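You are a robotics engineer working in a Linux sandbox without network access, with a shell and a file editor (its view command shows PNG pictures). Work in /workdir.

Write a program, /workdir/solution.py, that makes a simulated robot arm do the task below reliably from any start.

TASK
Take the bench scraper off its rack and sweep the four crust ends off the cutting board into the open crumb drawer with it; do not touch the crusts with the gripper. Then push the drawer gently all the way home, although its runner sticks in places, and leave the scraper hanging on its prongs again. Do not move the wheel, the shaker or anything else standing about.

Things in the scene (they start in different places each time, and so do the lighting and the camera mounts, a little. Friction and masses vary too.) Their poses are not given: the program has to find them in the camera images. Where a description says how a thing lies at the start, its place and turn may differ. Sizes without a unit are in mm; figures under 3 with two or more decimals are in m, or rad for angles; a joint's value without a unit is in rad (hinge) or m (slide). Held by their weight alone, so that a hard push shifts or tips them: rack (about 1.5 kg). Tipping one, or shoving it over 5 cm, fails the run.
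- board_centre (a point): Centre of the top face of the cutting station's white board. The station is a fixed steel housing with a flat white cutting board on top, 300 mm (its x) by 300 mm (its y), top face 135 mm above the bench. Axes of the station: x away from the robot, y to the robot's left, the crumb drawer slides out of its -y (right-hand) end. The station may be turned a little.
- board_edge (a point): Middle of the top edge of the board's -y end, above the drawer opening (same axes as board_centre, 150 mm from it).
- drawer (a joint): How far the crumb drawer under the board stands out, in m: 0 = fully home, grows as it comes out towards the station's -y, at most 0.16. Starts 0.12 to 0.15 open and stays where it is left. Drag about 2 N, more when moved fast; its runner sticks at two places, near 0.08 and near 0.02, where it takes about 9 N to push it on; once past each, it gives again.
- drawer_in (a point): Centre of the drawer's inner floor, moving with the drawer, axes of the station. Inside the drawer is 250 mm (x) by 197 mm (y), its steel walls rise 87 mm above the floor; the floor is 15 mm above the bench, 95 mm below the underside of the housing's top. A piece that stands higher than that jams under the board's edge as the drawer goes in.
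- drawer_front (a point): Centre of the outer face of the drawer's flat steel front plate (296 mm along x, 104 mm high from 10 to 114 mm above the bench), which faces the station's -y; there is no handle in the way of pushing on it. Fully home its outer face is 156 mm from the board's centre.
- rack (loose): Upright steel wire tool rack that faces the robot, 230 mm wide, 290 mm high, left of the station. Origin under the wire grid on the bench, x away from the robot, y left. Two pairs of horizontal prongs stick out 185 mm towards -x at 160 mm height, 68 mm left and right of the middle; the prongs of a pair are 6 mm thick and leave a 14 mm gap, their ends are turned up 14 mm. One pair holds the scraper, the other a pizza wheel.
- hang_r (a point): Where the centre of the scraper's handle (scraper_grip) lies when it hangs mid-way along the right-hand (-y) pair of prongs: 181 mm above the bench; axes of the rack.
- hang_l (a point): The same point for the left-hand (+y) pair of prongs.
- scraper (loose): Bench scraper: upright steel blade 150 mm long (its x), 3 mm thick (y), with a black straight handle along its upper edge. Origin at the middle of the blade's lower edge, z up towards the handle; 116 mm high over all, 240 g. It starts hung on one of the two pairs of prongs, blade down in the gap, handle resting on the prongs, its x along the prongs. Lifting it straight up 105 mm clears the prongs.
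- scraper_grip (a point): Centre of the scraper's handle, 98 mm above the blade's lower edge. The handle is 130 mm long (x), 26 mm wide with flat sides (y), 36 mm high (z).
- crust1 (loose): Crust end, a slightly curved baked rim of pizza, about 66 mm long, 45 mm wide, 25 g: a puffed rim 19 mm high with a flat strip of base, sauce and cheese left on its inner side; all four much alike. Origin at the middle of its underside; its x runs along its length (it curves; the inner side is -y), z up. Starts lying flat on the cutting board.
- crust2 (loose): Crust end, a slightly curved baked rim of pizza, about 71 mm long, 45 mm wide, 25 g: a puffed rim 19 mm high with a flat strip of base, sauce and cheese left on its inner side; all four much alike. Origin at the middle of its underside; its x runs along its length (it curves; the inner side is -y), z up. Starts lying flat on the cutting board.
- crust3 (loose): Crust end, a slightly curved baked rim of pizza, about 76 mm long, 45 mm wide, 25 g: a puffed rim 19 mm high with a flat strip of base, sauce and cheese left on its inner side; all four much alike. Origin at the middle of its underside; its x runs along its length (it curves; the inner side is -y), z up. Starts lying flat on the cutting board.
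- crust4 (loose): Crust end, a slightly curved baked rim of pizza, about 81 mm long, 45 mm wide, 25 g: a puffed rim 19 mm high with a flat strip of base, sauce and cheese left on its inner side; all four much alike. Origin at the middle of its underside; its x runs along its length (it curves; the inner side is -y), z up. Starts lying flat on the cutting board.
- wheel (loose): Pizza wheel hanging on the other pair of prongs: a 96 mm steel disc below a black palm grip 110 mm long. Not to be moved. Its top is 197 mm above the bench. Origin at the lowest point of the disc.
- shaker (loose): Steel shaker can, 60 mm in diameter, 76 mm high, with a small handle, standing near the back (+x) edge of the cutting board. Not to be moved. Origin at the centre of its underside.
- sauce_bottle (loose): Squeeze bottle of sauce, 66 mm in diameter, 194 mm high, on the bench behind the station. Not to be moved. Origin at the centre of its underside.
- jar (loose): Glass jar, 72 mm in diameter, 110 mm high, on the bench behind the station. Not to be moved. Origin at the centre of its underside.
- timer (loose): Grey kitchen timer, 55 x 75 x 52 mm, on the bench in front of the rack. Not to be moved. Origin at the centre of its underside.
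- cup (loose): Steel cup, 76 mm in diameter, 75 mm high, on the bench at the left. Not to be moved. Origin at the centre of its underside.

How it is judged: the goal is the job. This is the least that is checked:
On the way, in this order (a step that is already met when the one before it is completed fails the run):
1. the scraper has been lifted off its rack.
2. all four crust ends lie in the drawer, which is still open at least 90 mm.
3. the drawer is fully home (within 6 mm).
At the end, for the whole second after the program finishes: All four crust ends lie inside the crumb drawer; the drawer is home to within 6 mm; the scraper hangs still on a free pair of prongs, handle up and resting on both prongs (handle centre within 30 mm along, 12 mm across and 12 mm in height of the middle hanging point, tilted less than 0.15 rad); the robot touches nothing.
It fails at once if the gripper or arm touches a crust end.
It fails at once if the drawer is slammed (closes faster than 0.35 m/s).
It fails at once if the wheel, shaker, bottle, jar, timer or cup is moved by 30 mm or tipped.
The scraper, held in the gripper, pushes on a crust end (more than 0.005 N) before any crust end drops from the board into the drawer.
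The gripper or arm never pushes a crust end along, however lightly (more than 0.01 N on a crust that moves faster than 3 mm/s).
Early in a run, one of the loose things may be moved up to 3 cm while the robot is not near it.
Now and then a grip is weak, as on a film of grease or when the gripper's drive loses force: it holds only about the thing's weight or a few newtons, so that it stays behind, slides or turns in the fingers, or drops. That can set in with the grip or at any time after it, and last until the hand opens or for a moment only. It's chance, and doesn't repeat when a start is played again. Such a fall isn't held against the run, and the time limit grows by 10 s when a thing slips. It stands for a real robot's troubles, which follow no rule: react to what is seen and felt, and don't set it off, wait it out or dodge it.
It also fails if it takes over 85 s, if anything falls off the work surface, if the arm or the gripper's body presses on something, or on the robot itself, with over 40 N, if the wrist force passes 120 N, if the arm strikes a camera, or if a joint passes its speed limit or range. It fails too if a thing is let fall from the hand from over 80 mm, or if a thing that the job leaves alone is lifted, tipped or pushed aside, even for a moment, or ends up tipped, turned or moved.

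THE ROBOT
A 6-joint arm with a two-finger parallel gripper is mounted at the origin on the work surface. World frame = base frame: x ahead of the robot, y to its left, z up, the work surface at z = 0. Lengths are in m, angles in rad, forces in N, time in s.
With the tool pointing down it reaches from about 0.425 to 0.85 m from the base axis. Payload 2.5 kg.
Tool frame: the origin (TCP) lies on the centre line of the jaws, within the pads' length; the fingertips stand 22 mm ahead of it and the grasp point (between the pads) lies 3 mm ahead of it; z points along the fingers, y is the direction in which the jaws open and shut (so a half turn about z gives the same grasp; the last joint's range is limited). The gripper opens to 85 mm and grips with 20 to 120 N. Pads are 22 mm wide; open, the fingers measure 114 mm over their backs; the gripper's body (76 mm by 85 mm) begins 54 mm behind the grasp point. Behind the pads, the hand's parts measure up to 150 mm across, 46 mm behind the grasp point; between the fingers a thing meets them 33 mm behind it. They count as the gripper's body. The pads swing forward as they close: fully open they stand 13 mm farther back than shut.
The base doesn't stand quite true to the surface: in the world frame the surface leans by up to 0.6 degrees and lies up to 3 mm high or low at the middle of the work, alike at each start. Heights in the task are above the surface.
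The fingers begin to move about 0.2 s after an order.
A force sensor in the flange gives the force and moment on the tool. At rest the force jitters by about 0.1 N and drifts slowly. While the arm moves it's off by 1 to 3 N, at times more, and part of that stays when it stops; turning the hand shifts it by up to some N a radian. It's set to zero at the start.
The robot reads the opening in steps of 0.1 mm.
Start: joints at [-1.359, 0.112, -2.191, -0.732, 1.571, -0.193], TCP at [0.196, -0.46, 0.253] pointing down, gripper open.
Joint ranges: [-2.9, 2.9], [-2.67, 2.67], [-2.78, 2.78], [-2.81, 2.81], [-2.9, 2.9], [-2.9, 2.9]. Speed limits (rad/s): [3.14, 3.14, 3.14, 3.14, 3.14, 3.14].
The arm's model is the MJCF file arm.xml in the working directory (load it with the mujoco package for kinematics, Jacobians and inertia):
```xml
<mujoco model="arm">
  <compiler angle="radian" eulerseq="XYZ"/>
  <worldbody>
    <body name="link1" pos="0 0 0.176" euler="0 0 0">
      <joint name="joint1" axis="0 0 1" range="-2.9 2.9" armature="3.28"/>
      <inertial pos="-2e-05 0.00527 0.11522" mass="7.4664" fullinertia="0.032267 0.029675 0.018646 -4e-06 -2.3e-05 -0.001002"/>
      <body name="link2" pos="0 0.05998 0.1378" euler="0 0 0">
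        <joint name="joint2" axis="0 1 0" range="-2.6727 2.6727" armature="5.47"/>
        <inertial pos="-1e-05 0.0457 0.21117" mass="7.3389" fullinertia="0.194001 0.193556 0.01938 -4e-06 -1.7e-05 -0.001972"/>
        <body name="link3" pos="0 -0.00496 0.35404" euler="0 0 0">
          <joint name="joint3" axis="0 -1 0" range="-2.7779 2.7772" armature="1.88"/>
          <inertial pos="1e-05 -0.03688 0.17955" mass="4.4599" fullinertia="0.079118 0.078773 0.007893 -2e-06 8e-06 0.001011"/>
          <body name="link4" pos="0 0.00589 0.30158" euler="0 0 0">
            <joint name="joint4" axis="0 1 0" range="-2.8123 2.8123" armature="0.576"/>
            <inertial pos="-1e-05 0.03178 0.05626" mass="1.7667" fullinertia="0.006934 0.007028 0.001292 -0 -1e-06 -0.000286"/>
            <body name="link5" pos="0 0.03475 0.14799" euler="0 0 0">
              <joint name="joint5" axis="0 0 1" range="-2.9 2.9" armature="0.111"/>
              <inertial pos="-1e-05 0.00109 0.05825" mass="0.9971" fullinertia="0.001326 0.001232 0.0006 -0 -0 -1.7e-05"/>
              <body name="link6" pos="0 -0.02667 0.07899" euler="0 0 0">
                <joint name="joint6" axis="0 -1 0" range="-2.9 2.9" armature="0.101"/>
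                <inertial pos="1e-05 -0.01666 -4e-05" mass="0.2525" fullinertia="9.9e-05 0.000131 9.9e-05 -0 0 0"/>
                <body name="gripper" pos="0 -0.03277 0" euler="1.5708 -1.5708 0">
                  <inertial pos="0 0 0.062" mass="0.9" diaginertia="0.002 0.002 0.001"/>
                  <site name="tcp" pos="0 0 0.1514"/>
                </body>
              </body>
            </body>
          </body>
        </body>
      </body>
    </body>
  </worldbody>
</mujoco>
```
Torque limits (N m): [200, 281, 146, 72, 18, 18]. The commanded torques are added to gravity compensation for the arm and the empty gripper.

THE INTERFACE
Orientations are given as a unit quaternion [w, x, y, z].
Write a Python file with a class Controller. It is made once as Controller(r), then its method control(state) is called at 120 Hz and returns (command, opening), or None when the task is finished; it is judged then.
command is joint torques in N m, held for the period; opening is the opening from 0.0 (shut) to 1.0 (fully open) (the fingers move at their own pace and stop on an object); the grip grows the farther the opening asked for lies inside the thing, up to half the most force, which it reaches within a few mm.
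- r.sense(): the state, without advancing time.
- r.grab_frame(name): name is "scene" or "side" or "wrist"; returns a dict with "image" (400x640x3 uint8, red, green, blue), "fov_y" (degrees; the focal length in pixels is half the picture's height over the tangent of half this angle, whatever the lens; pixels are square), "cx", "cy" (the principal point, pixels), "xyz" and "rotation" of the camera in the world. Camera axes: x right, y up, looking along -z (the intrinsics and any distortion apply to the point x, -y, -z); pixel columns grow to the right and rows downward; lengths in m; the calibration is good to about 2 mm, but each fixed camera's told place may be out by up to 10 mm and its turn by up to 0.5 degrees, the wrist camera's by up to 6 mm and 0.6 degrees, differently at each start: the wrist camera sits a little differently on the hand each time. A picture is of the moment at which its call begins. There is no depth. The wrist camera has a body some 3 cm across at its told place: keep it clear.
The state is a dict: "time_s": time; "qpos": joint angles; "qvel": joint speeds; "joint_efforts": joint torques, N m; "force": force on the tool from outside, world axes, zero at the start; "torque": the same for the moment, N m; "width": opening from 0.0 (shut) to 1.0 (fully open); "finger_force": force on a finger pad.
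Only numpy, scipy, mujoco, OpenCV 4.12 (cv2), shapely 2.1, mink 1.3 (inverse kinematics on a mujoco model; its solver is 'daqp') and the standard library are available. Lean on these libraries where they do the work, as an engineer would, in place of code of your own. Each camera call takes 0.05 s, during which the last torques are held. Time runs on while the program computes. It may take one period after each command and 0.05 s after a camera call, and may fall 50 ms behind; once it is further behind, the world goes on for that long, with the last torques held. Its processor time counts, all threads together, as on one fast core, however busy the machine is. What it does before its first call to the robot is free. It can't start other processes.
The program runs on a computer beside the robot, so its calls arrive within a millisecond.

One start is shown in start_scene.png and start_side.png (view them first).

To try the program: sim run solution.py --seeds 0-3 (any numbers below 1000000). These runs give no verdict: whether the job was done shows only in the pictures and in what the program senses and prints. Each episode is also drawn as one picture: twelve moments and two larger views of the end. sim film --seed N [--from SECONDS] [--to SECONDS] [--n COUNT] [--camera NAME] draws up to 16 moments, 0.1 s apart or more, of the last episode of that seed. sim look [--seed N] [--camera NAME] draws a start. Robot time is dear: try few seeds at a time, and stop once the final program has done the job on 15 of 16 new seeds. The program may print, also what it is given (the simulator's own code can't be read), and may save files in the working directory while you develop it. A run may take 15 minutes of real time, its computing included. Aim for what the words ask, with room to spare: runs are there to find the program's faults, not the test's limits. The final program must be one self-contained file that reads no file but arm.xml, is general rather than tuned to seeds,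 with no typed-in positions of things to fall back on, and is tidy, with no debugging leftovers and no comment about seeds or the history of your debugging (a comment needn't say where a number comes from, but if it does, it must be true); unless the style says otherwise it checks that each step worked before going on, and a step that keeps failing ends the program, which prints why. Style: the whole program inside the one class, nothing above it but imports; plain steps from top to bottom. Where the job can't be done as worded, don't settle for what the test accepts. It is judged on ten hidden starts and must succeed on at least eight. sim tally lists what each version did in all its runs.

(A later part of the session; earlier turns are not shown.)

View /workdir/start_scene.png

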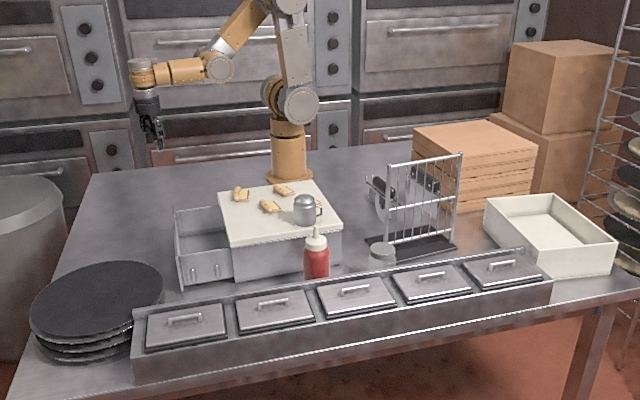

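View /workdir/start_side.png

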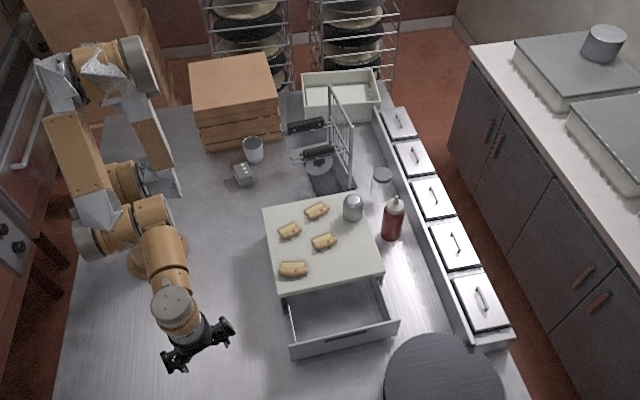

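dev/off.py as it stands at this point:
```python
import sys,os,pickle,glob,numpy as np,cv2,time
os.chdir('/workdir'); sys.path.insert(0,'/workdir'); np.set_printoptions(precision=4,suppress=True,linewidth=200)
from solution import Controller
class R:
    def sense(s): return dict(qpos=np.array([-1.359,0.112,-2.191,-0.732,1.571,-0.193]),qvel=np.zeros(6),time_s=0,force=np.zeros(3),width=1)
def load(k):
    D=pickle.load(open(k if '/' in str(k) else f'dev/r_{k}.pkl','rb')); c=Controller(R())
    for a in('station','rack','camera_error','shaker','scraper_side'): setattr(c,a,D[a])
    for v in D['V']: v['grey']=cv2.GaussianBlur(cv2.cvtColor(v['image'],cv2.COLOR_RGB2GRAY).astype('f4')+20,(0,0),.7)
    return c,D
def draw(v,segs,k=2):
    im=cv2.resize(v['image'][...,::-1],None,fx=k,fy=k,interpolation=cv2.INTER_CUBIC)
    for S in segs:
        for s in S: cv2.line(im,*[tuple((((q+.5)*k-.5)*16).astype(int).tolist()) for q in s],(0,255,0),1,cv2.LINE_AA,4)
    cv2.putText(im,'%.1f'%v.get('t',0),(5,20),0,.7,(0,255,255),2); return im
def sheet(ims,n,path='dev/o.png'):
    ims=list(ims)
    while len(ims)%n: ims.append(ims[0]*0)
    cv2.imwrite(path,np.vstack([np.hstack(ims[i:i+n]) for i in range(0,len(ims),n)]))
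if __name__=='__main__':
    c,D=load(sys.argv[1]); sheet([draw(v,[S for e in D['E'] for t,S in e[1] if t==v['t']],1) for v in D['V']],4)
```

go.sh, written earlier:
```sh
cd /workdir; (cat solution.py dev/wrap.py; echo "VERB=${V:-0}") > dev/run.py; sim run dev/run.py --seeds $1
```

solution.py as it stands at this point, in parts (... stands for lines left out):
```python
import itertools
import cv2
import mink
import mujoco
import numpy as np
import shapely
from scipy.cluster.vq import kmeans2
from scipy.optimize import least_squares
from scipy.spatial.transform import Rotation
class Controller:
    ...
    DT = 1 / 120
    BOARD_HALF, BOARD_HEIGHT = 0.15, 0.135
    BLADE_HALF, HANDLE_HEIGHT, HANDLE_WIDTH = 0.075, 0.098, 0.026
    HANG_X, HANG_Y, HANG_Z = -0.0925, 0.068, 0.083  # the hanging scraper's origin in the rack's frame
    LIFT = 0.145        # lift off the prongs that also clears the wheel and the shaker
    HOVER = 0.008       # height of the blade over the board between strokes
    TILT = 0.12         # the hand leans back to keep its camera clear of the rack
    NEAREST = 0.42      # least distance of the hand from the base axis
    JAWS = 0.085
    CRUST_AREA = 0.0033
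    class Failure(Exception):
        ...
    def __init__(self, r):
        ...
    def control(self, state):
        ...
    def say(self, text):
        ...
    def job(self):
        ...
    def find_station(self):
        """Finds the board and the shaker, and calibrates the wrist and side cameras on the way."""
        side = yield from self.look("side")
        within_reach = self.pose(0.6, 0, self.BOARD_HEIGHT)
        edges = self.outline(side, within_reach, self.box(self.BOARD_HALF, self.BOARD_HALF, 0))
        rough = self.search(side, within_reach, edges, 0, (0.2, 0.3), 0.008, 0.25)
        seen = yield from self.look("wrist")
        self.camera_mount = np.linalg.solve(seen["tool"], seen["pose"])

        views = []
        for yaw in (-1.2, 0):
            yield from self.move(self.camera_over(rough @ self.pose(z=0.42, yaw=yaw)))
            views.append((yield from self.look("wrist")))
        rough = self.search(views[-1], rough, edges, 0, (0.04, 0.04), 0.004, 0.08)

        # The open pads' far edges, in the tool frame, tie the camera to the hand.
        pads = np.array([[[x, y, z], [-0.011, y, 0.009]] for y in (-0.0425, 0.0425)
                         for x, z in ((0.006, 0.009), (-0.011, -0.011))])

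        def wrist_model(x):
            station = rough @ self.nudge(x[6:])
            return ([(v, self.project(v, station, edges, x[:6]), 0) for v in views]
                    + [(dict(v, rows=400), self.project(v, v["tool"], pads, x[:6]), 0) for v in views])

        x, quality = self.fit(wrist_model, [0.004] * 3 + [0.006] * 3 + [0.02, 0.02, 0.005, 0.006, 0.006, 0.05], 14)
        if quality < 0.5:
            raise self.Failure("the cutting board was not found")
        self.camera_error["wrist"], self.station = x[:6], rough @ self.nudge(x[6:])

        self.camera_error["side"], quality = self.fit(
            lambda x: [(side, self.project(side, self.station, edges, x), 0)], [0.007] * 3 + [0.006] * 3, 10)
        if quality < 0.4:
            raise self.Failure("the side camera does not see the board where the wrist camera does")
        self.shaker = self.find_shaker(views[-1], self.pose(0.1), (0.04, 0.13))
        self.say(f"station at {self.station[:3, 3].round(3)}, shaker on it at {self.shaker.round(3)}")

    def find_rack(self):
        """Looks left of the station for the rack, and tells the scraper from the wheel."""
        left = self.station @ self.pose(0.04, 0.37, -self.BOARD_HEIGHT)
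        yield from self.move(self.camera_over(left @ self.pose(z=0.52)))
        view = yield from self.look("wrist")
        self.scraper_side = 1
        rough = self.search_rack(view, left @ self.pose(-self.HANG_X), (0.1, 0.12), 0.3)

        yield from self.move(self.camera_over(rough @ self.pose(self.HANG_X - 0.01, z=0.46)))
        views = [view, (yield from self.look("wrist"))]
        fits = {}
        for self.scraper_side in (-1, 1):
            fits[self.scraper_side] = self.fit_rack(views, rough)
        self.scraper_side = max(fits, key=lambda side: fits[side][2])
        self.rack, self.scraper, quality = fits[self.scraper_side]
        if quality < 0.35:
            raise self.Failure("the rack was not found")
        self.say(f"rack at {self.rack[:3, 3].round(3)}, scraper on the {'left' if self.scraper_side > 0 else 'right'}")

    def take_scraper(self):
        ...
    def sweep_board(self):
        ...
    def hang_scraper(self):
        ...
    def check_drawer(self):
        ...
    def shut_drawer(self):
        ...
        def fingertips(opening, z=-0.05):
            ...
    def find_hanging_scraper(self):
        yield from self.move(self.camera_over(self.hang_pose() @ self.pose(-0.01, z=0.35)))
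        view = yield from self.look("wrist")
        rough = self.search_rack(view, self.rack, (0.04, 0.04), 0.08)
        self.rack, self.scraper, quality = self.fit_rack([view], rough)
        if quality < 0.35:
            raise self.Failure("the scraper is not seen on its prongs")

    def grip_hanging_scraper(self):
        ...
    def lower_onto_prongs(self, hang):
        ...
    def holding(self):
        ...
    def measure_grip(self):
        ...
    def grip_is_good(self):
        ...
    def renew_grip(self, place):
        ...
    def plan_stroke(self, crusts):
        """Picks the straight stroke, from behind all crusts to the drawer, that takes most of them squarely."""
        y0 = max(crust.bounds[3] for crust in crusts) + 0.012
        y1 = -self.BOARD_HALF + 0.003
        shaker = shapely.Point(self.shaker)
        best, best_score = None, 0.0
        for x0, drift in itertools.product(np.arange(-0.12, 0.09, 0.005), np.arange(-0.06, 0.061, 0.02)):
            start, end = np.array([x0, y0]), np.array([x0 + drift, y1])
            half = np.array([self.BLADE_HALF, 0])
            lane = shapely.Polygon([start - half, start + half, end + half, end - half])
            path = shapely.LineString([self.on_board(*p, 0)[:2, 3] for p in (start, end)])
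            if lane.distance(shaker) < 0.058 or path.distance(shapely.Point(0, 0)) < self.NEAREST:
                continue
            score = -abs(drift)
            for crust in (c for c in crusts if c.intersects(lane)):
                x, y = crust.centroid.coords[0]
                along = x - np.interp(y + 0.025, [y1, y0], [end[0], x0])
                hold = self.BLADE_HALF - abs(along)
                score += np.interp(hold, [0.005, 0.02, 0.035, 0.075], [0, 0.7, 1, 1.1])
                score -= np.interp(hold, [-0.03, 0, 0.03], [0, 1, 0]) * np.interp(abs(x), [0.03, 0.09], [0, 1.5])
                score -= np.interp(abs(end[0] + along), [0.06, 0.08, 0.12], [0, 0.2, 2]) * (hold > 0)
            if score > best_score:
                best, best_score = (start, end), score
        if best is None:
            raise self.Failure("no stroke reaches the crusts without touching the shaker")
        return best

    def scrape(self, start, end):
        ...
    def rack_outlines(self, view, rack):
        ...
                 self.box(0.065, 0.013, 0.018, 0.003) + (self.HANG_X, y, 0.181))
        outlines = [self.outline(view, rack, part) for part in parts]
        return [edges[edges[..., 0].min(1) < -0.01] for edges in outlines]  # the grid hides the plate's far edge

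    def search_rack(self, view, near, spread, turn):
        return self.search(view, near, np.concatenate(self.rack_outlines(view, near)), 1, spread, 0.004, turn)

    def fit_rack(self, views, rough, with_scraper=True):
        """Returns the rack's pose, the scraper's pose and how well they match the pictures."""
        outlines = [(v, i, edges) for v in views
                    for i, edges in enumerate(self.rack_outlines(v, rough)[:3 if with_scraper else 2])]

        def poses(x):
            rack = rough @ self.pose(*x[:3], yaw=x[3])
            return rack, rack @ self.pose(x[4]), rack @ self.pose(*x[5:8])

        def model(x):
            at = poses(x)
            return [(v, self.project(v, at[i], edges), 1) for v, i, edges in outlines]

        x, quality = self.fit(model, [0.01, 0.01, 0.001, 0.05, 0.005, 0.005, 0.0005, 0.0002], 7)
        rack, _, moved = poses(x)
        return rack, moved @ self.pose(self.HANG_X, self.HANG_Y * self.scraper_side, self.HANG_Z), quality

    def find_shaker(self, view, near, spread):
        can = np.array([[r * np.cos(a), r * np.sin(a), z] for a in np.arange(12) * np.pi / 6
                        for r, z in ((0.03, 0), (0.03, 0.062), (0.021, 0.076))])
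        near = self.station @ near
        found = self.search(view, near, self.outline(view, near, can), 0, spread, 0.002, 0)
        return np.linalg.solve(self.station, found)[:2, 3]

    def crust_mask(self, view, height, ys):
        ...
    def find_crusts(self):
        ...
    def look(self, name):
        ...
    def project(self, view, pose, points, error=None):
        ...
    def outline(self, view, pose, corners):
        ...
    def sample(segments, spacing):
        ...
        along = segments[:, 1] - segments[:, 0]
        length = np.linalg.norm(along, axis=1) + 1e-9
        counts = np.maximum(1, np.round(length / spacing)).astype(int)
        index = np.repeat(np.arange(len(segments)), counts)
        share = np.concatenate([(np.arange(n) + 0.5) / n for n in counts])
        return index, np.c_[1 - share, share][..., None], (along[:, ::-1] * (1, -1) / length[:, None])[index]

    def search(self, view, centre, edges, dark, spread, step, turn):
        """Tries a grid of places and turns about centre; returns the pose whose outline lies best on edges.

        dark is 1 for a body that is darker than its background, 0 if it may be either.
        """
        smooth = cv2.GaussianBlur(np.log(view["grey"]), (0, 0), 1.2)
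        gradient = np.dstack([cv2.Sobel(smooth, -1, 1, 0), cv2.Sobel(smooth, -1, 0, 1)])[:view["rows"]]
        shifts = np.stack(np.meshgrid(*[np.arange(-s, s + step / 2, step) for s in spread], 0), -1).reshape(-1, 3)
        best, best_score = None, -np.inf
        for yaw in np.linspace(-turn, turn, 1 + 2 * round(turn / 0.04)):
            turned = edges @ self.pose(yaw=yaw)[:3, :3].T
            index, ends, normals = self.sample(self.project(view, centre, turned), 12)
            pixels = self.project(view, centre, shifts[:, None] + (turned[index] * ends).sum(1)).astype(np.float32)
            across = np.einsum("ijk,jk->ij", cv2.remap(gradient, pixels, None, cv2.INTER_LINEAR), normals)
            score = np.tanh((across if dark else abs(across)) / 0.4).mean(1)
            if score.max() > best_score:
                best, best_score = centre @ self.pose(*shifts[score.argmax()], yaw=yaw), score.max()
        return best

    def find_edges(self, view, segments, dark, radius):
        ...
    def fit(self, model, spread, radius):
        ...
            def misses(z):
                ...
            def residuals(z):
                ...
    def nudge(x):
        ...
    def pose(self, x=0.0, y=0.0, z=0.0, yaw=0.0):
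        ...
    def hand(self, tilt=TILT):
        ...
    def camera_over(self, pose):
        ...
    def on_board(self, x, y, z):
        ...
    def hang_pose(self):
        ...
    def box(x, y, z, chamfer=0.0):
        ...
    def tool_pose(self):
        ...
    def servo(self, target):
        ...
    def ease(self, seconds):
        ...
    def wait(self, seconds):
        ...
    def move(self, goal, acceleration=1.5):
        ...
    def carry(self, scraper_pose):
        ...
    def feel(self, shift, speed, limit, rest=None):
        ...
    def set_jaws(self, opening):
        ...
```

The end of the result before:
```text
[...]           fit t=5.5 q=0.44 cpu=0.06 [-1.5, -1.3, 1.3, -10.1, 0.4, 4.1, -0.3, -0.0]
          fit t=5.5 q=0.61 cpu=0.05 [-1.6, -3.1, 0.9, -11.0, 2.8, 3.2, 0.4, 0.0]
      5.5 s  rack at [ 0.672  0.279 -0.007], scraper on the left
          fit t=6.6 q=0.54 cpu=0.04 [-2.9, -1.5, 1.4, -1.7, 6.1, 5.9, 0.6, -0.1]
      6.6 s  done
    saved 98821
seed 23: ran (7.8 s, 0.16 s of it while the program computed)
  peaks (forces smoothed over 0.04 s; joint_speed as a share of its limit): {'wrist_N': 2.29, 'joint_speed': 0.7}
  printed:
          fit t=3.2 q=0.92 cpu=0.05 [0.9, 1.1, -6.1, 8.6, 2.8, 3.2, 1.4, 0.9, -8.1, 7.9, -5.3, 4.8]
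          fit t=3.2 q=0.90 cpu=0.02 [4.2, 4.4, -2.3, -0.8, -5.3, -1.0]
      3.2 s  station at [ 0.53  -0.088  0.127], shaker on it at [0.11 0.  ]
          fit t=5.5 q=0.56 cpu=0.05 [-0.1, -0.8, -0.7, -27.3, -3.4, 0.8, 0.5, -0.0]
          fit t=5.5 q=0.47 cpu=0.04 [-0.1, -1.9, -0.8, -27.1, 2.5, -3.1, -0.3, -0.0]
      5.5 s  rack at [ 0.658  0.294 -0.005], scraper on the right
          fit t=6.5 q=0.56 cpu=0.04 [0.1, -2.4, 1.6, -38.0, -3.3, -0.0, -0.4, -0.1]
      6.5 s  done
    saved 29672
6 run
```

```bash
cd /workdir; cat > dev/t6.py <<'E'
from off import *
ims=[]
for k in (472,94880,4095,32731,98821,29672):
    c,D=load(k); V=D['V']
    for i,es in((4,(2,3)),(5,(2,3)),(8,(4,))):
        e=max([D['E'][j] for j in es],key=lambda e:e[3]); v=V[i]
        ims.append(draw(v,[S for t,S in e[1] if t==v['t']],2)[60:560,340:940])
sheet(ims[:9],3); sheet(ims[9:],3,'dev/o1.png')
L=D['L']; e=np.abs(L[:,21:24]-L[:,24:27]).max(1); 
for i in range(1,len(L)):
    if L[i,0]-L[i-1,0]>.02: print(L[i-1,0].round(2),L[i,0].round(2),((L[i,24:27]-L[i-1,24:27])*1e3).round(2))
E
python dev/t6.py
```

View /workdir/dev/o.png

View /workdir/dev/o1.png

```text
0.11 0.17 [ 0.    0.05 -0.09]
0.27 0.32 [-0.    0.03 -0.05]
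1.87 1.92 [ 0.01 -0.01  0.03]
3.22 3.28 [0.03 0.01 0.08]
4.6 4.82 [ 0.06 -0.04  0.09]
5.46 5.52 [ 0.09 -0.18 -0.09]
5.62 5.68 [-0.01 -0.05 -0.04]
5.78 5.83 [-0.02 -0.03 -0.09]
```

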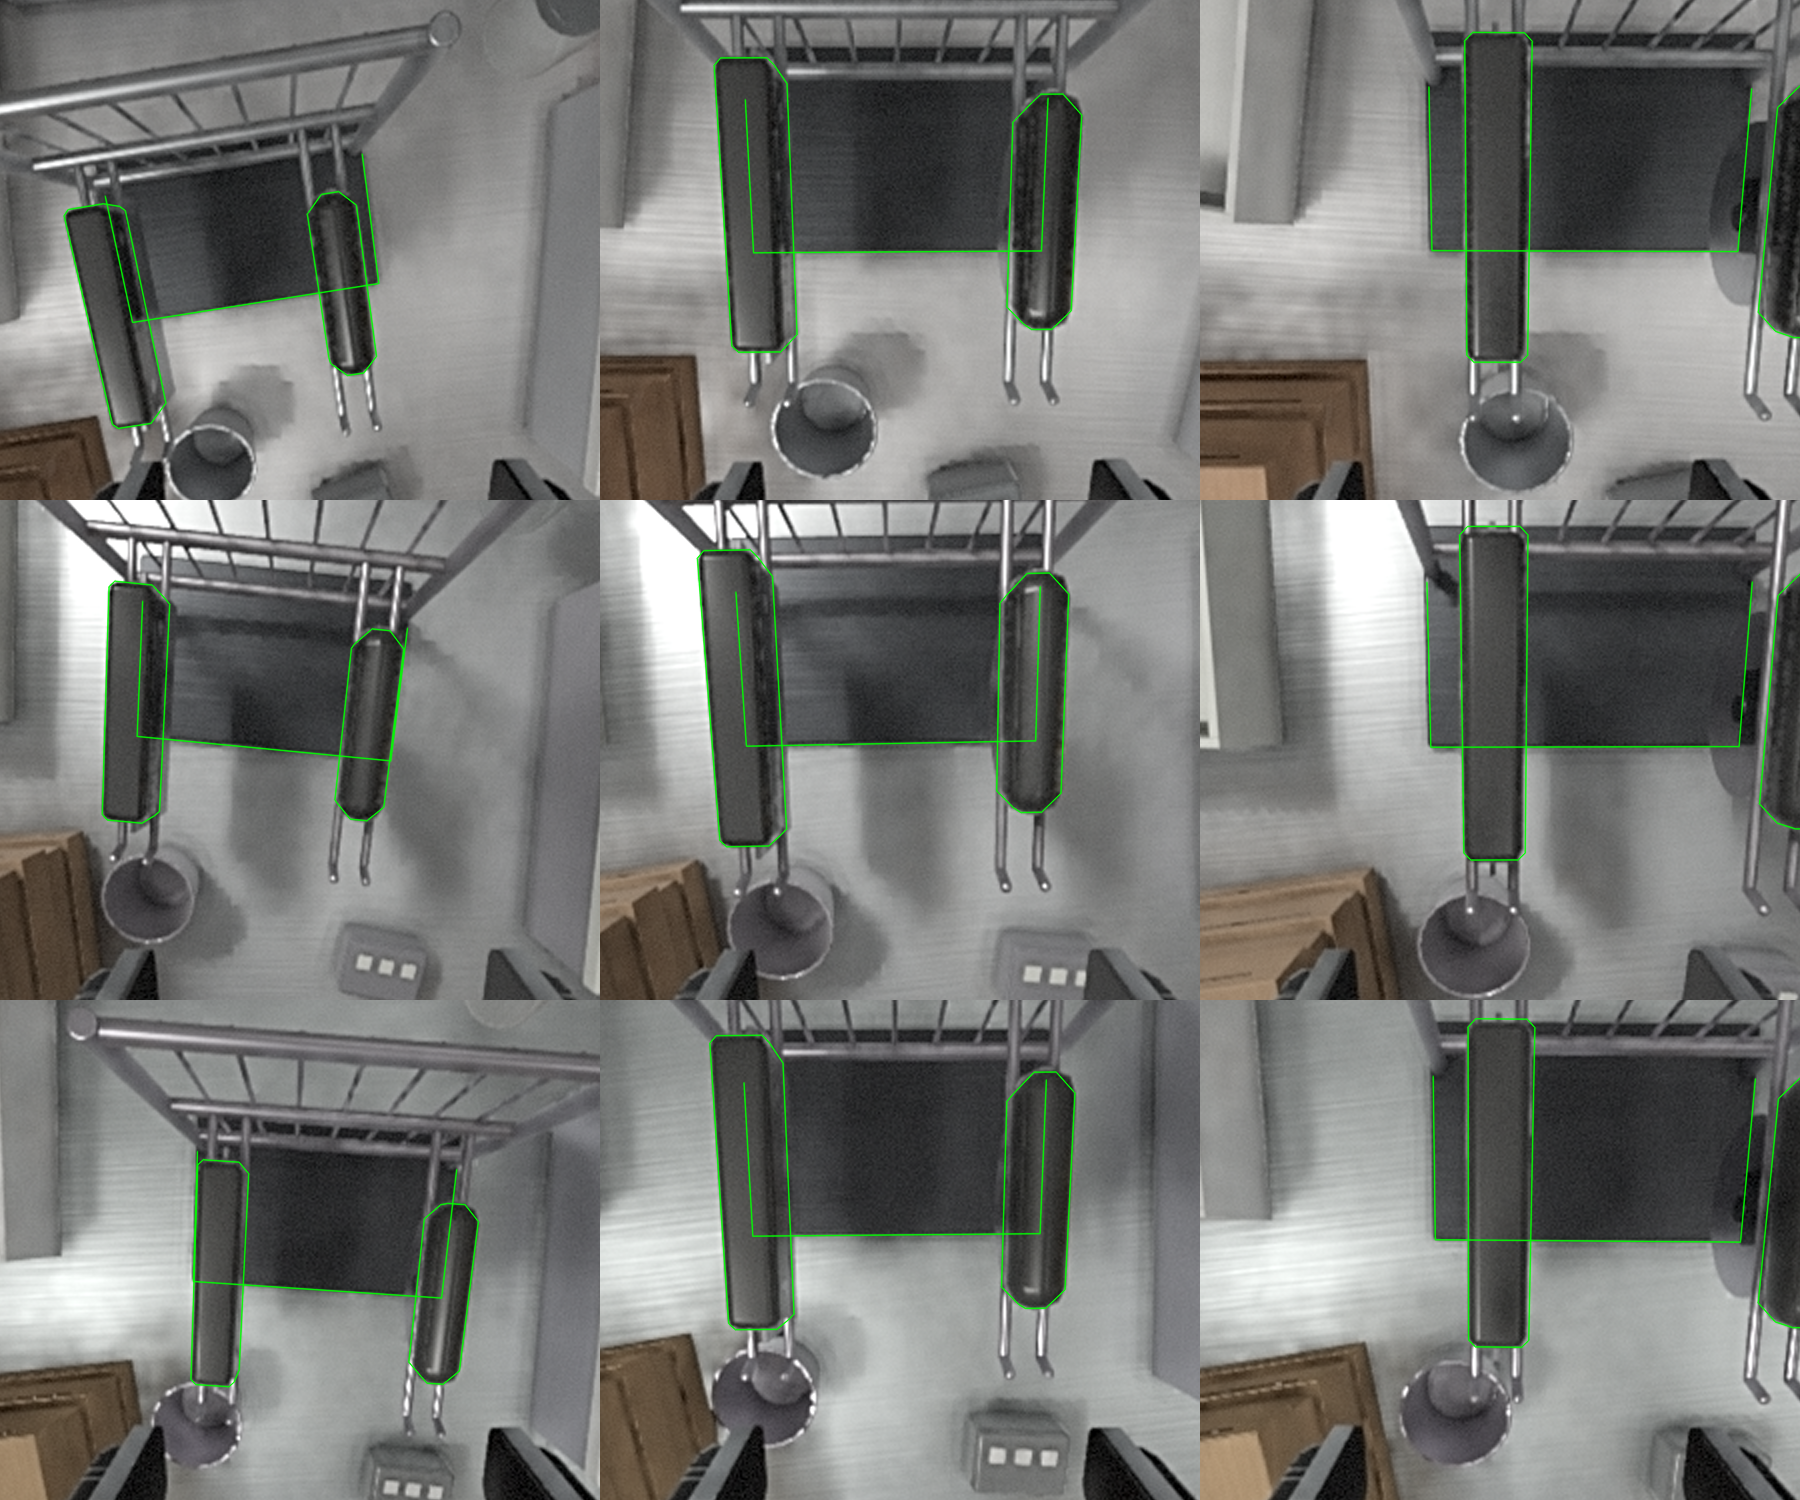

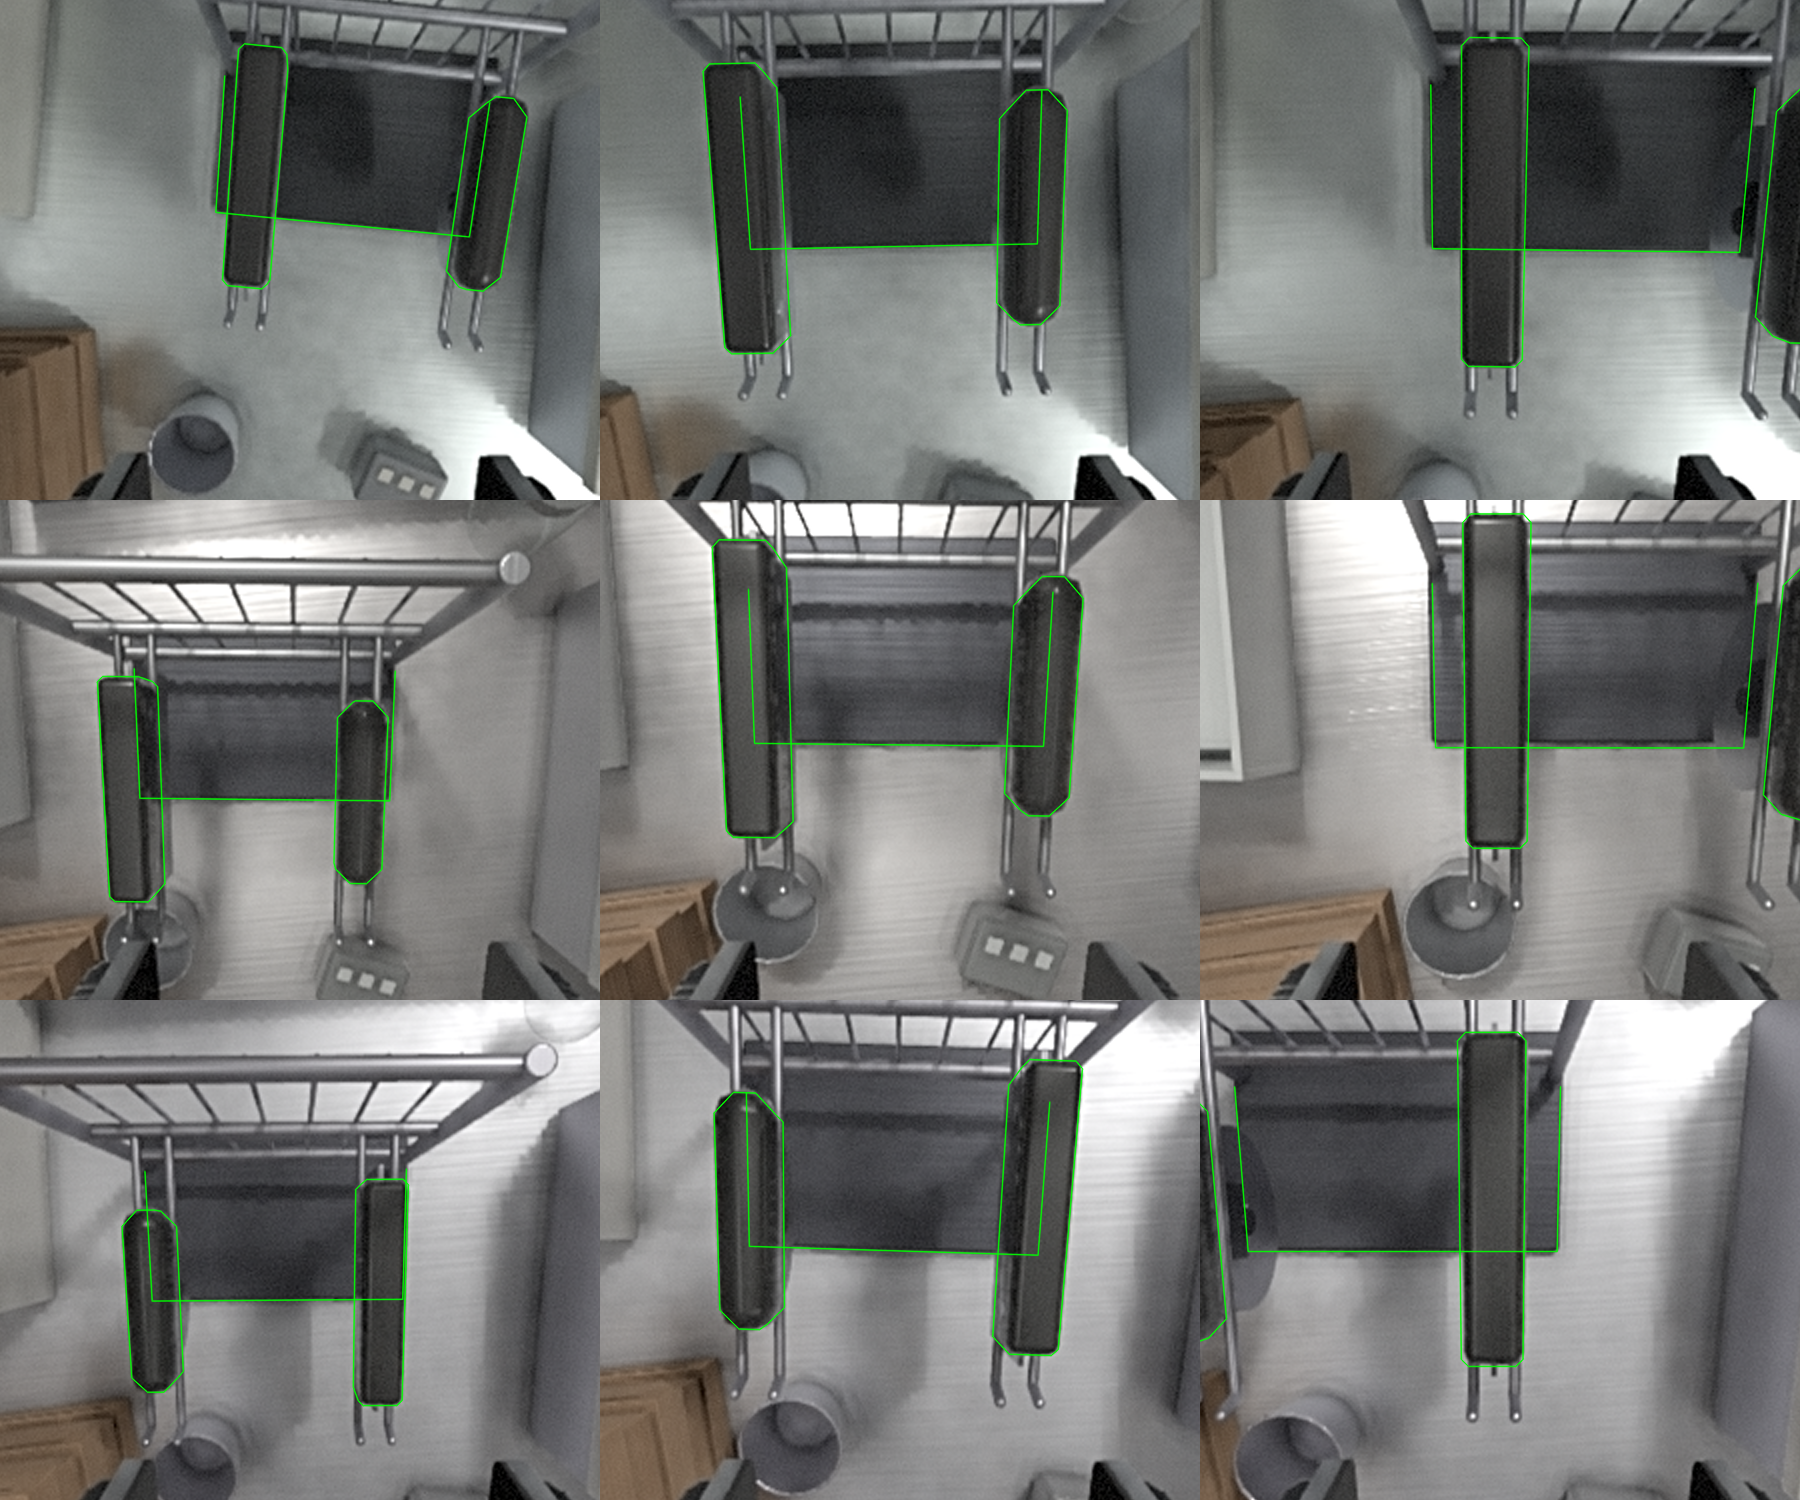

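```bash
cd /workdir; python - <<'E'
s=open('solution.py').read()
def rep(a,b,n=1):
    global s
    assert s.count(a)>=1,a
    s=s.replace(a,b)
rep("        return best\n\n    def find_edges","        return best, best_score\n\n    def find_edges")
rep("rough = self.search(","rough, _ = self.search(")
rep("found = self.search(","found, _ = self.search(")
rep("1, spread, 0.004, turn)","1, spread, 0.004, turn)[0]")
a=s.index("        fits = {}"); b=s.index("        if quality < 0.35:\n            raise self.Failure(\"the rack was")
s=s[:a]+'''        rough, _, _ = self.fit_rack(views, rough)
        match = {}
        for self.scraper_side in (-1, 1):
            match[self.scraper_side] = np.mean([self.match_ends(v, rough, edges) for v in views
                                                for edges in self.rack_outlines(v, rough)[1:]])
        self.scraper_side = max(match, key=match.get)
        self.rack, _, quality = self.fit_rack(views, rough)
'''+s[b:]
rep('''    def fit_rack(''','''    def match_ends(self, view, rack, edges):
        """How well both ends of a handle's outline fit the picture, wherever it hangs along the prongs."""
        ends = edges[abs(edges[:, 0, 0] - edges[:, 1, 0]) < 0.02]
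        return self.search(view, rack, ends, 1, (0.03, 0.001), 0.001, 0, spacing=2)[1]

    def fit_rack(''')
rep("spread, step, turn):","spread, step, turn, spacing=12):")
rep("turned), 12)","turned), spacing)")
open('solution.py','w').write(s)
E
cat > dev/t7.py <<'E'
from off import *
for p in sorted(glob.glob('dev/r_*.pkl')):
    c,D=load(p); V=D['V']; true=c.scraper_side; m={}
    for c.scraper_side in(true,-true): m[c.scraper_side]=np.array([c.match_ends(v,c.rack,e) for v in V[4:6] for e in c.rack_outlines(v,c.rack)[1:]])
    print(p,true,m[true].round(2),m[-true].round(2),round(m[true].mean()-m[-true].mean(),2))
E
python dev/t7.py; V=1 bash dev/go.sh 0,1
```

```text
dev/r_29672.pkl -1 [0.96 0.82 0.96 0.78] [0.54 0.52 0.43 0.56] 0.37
dev/r_32731.pkl 1 [0.98 0.76 0.97 0.78] [0.46 0.63 0.43 0.56] 0.35
dev/r_4095.pkl 1 [0.99 0.76 0.97 0.8 ] [0.39 0.53 0.46 0.49] 0.42
dev/r_472.pkl 1 [0.97 0.55 0.99 0.89] [0.47 0.83 0.42 0.56] 0.28
dev/r_94880.pkl 1 [0.93 0.87 0.93 0.81] [0.55 0.86 0.47 0.42] 0.31
dev/r_98821.pkl 1 [0.95 0.52 0.93 0.8 ] [0.36 0.76 0.37 0.47] 0.31
seed 0: ran (26.77 s, 0.22 s of it while the program computed)
  peaks (forces smoothed over 0.04 s; joint_speed as a share of its limit): {'wrist_N': 21.45, 'joint_speed': 0.7}
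  printed:
          fit t=3.2 q=0.88 cpu=0.05 [-1.7, 2.0, -3.1, 5.9, -7.9, -4.1, 5.5, -0.6, -8.4, 2.3, -9.8, -12.6]
          fit t=3.2 q=0.92 cpu=0.01 [1.4, 1.4, 1.7, -2.2, -2.3, 4.6]
      3.2 s  station at [ 0.534 -0.117  0.127], shaker on it at [0.11 0.01]
          fit t=5.5 q=0.60 cpu=0.05 [-0.7, -3.2, 0.3, 3.7, -0.6, 1.9, 0.5, 0.0]
          fit t=5.5 q=0.59 cpu=0.04 [0.0, 0.0, 0.1, 0.0, -0.5, 1.8, 0.5, 0.0]
      5.5 s  rack at [ 0.668  0.295 -0.006], scraper on the left
          fit t=6.2 q=0.49 cpu=0.05 [0.3, -0.8, 1.1, -2.5, -0.3, 1.1, 0.1, -0.1]
          fit t=8.3 q=0.89 cpu=0.01 [-1.9, -0.5, -6.2, 0.0, -2.9, -1.6]
          t=8.3 grip: handle dx -1.9 dz -6.2 pitch -0.2 deg
      8.3 s  the scraper slipped; gripping it again
          fit t=11.5 q=0.48 cpu=0.05 [-0.1, -0.2, 0.1, 0.5, -0.1, 3.1, -0.3, -0.1]
          fit t=13.6 q=0.91 cpu=0.01 [-1.9, -0.5, -6.1, 0.0, 1.9, -1.9]
          t=13.6 grip: handle dx -1.9 dz -6.1 pitch 0.1 deg
     13.6 s  the scraper slipped; gripping it again
          fit t=16.8 q=0.55 cpu=0.04 [-0.1, 1.1, 2.0, 5.0, -0.6, 4.7, 0.0, -0.0]
          fit t=19.0 q=0.93 cpu=0.01 [-1.2, -0.5, -8.2, 0.0, 1.8, -1.9]
          t=19.0 grip: handle dx -1.2 dz -8.2 pitch 0.1 deg
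     19.0 s  the scraper slipped; gripping it again
          fit t=21.7 q=0.60 cpu=0.04 [-0.1, 0.6, 1.4, -0.1, -0.6, 0.5, 0.1, -0.0]
          fit t=23.9 q=0.83 cpu=0.02 [3.9, -0.4, -28.3, 0.0, 59.4, -3.2]
          t=23.9 grip: handle dx 3.9 dz -28.3 pitch 3.4 deg
     23.9 s  the scraper slipped; gripping it again
     25.5 s  giving up: the scraper keeps slipping out of the fingers
    saved 472
seed 1: ran (24.52 s, 0.21 s of it while the program computed)
  peaks (forces smoothed over 0.04 s; joint_speed as a share of its limit): {'wrist_N': 42.9, 'joint_speed': 0.71}
  printed:
          fit t=3.2 q=0.91 cpu=0.05 [4.8, 0.9, -2.4, 6.5, -2.8, -0.9, 3.4, -5.6, -7.7, 1.7, -11.1, 7.5]
          fit t=3.2 q=0.94 cpu=0.01 [-2.3, 4.0, 0.9, 0.1, 0.1, 6.1]
      3.2 s  station at [ 0.522 -0.113  0.127], shaker on it at [0.116 0.088]
          fit t=5.4 q=0.45 cpu=0.07 [3.1, -4.0, -0.3, -45.2, 2.0, -7.2, 0.3, -0.0]
          fit t=5.4 q=0.55 cpu=0.05 [-0.2, 2.4, -0.1, 9.3, -0.6, 0.6, -0.0, -0.0]
      5.4 s  rack at [ 0.649  0.216 -0.006], scraper on the right
          fit t=6.1 q=0.63 cpu=0.04 [-0.1, 0.7, 1.9, 1.0, -0.9, 1.1, -0.2, -0.0]
          fit t=8.3 q=0.84 cpu=0.02 [-2.5, -0.9, 9.1, 0.0, -8.2, -5.3]
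          t=8.3 grip: handle dx -2.5 dz 9.1 pitch -0.5 deg
      8.3 s  the scraper slipped; gripping it again
          fit t=10.6 q=0.60 cpu=0.04 [-0.2, -0.4, 0.0, -3.5, -4.8, 0.9, -0.2, -0.1]
          fit t=12.7 q=0.84 cpu=0.01 [-0.8, -0.9, 8.8, 0.0, -16.5, -3.8]
          t=12.7 grip: handle dx -0.8 dz 8.8 pitch -0.9 deg
     12.7 s  the scraper slipped; gripping it again
          fit t=15.1 q=0.60 cpu=0.04 [3.1, -0.2, -0.1, -3.6, -4.1, 0.1, -0.2, -0.0]
          fit t=17.2 q=0.82 cpu=0.02 [4.5, -0.9, 7.9, 0.0, -44.8, -3.7]
          t=17.2 grip: handle dx 4.5 dz 7.9 pitch -2.6 deg
     17.2 s  the scraper slipped; gripping it again
          fit t=19.5 q=0.60 cpu=0.05 [-3.1, -3.8, -0.2, -40.1, -1.2, 5.1, -0.2, -0.1]
          fit t=21.6 q=0.83 cpu=0.02 [-0.9, -0.9, 9.4, 0.0, -16.3, -3.7]
          t=21.6 grip: handle dx -0.9 dz 9.4 pitch -0.9 deg
     21.6 s  the scraper slipped; gripping it again
     23.2 s  giving up: the scraper keeps slipping out of the fingers
    saved 96323
seed 0 drawn, picture: /workdir/pics/film_18_0.png
seed 1 drawn, picture: /workdir/pics/film_18_1.png
2 run
```

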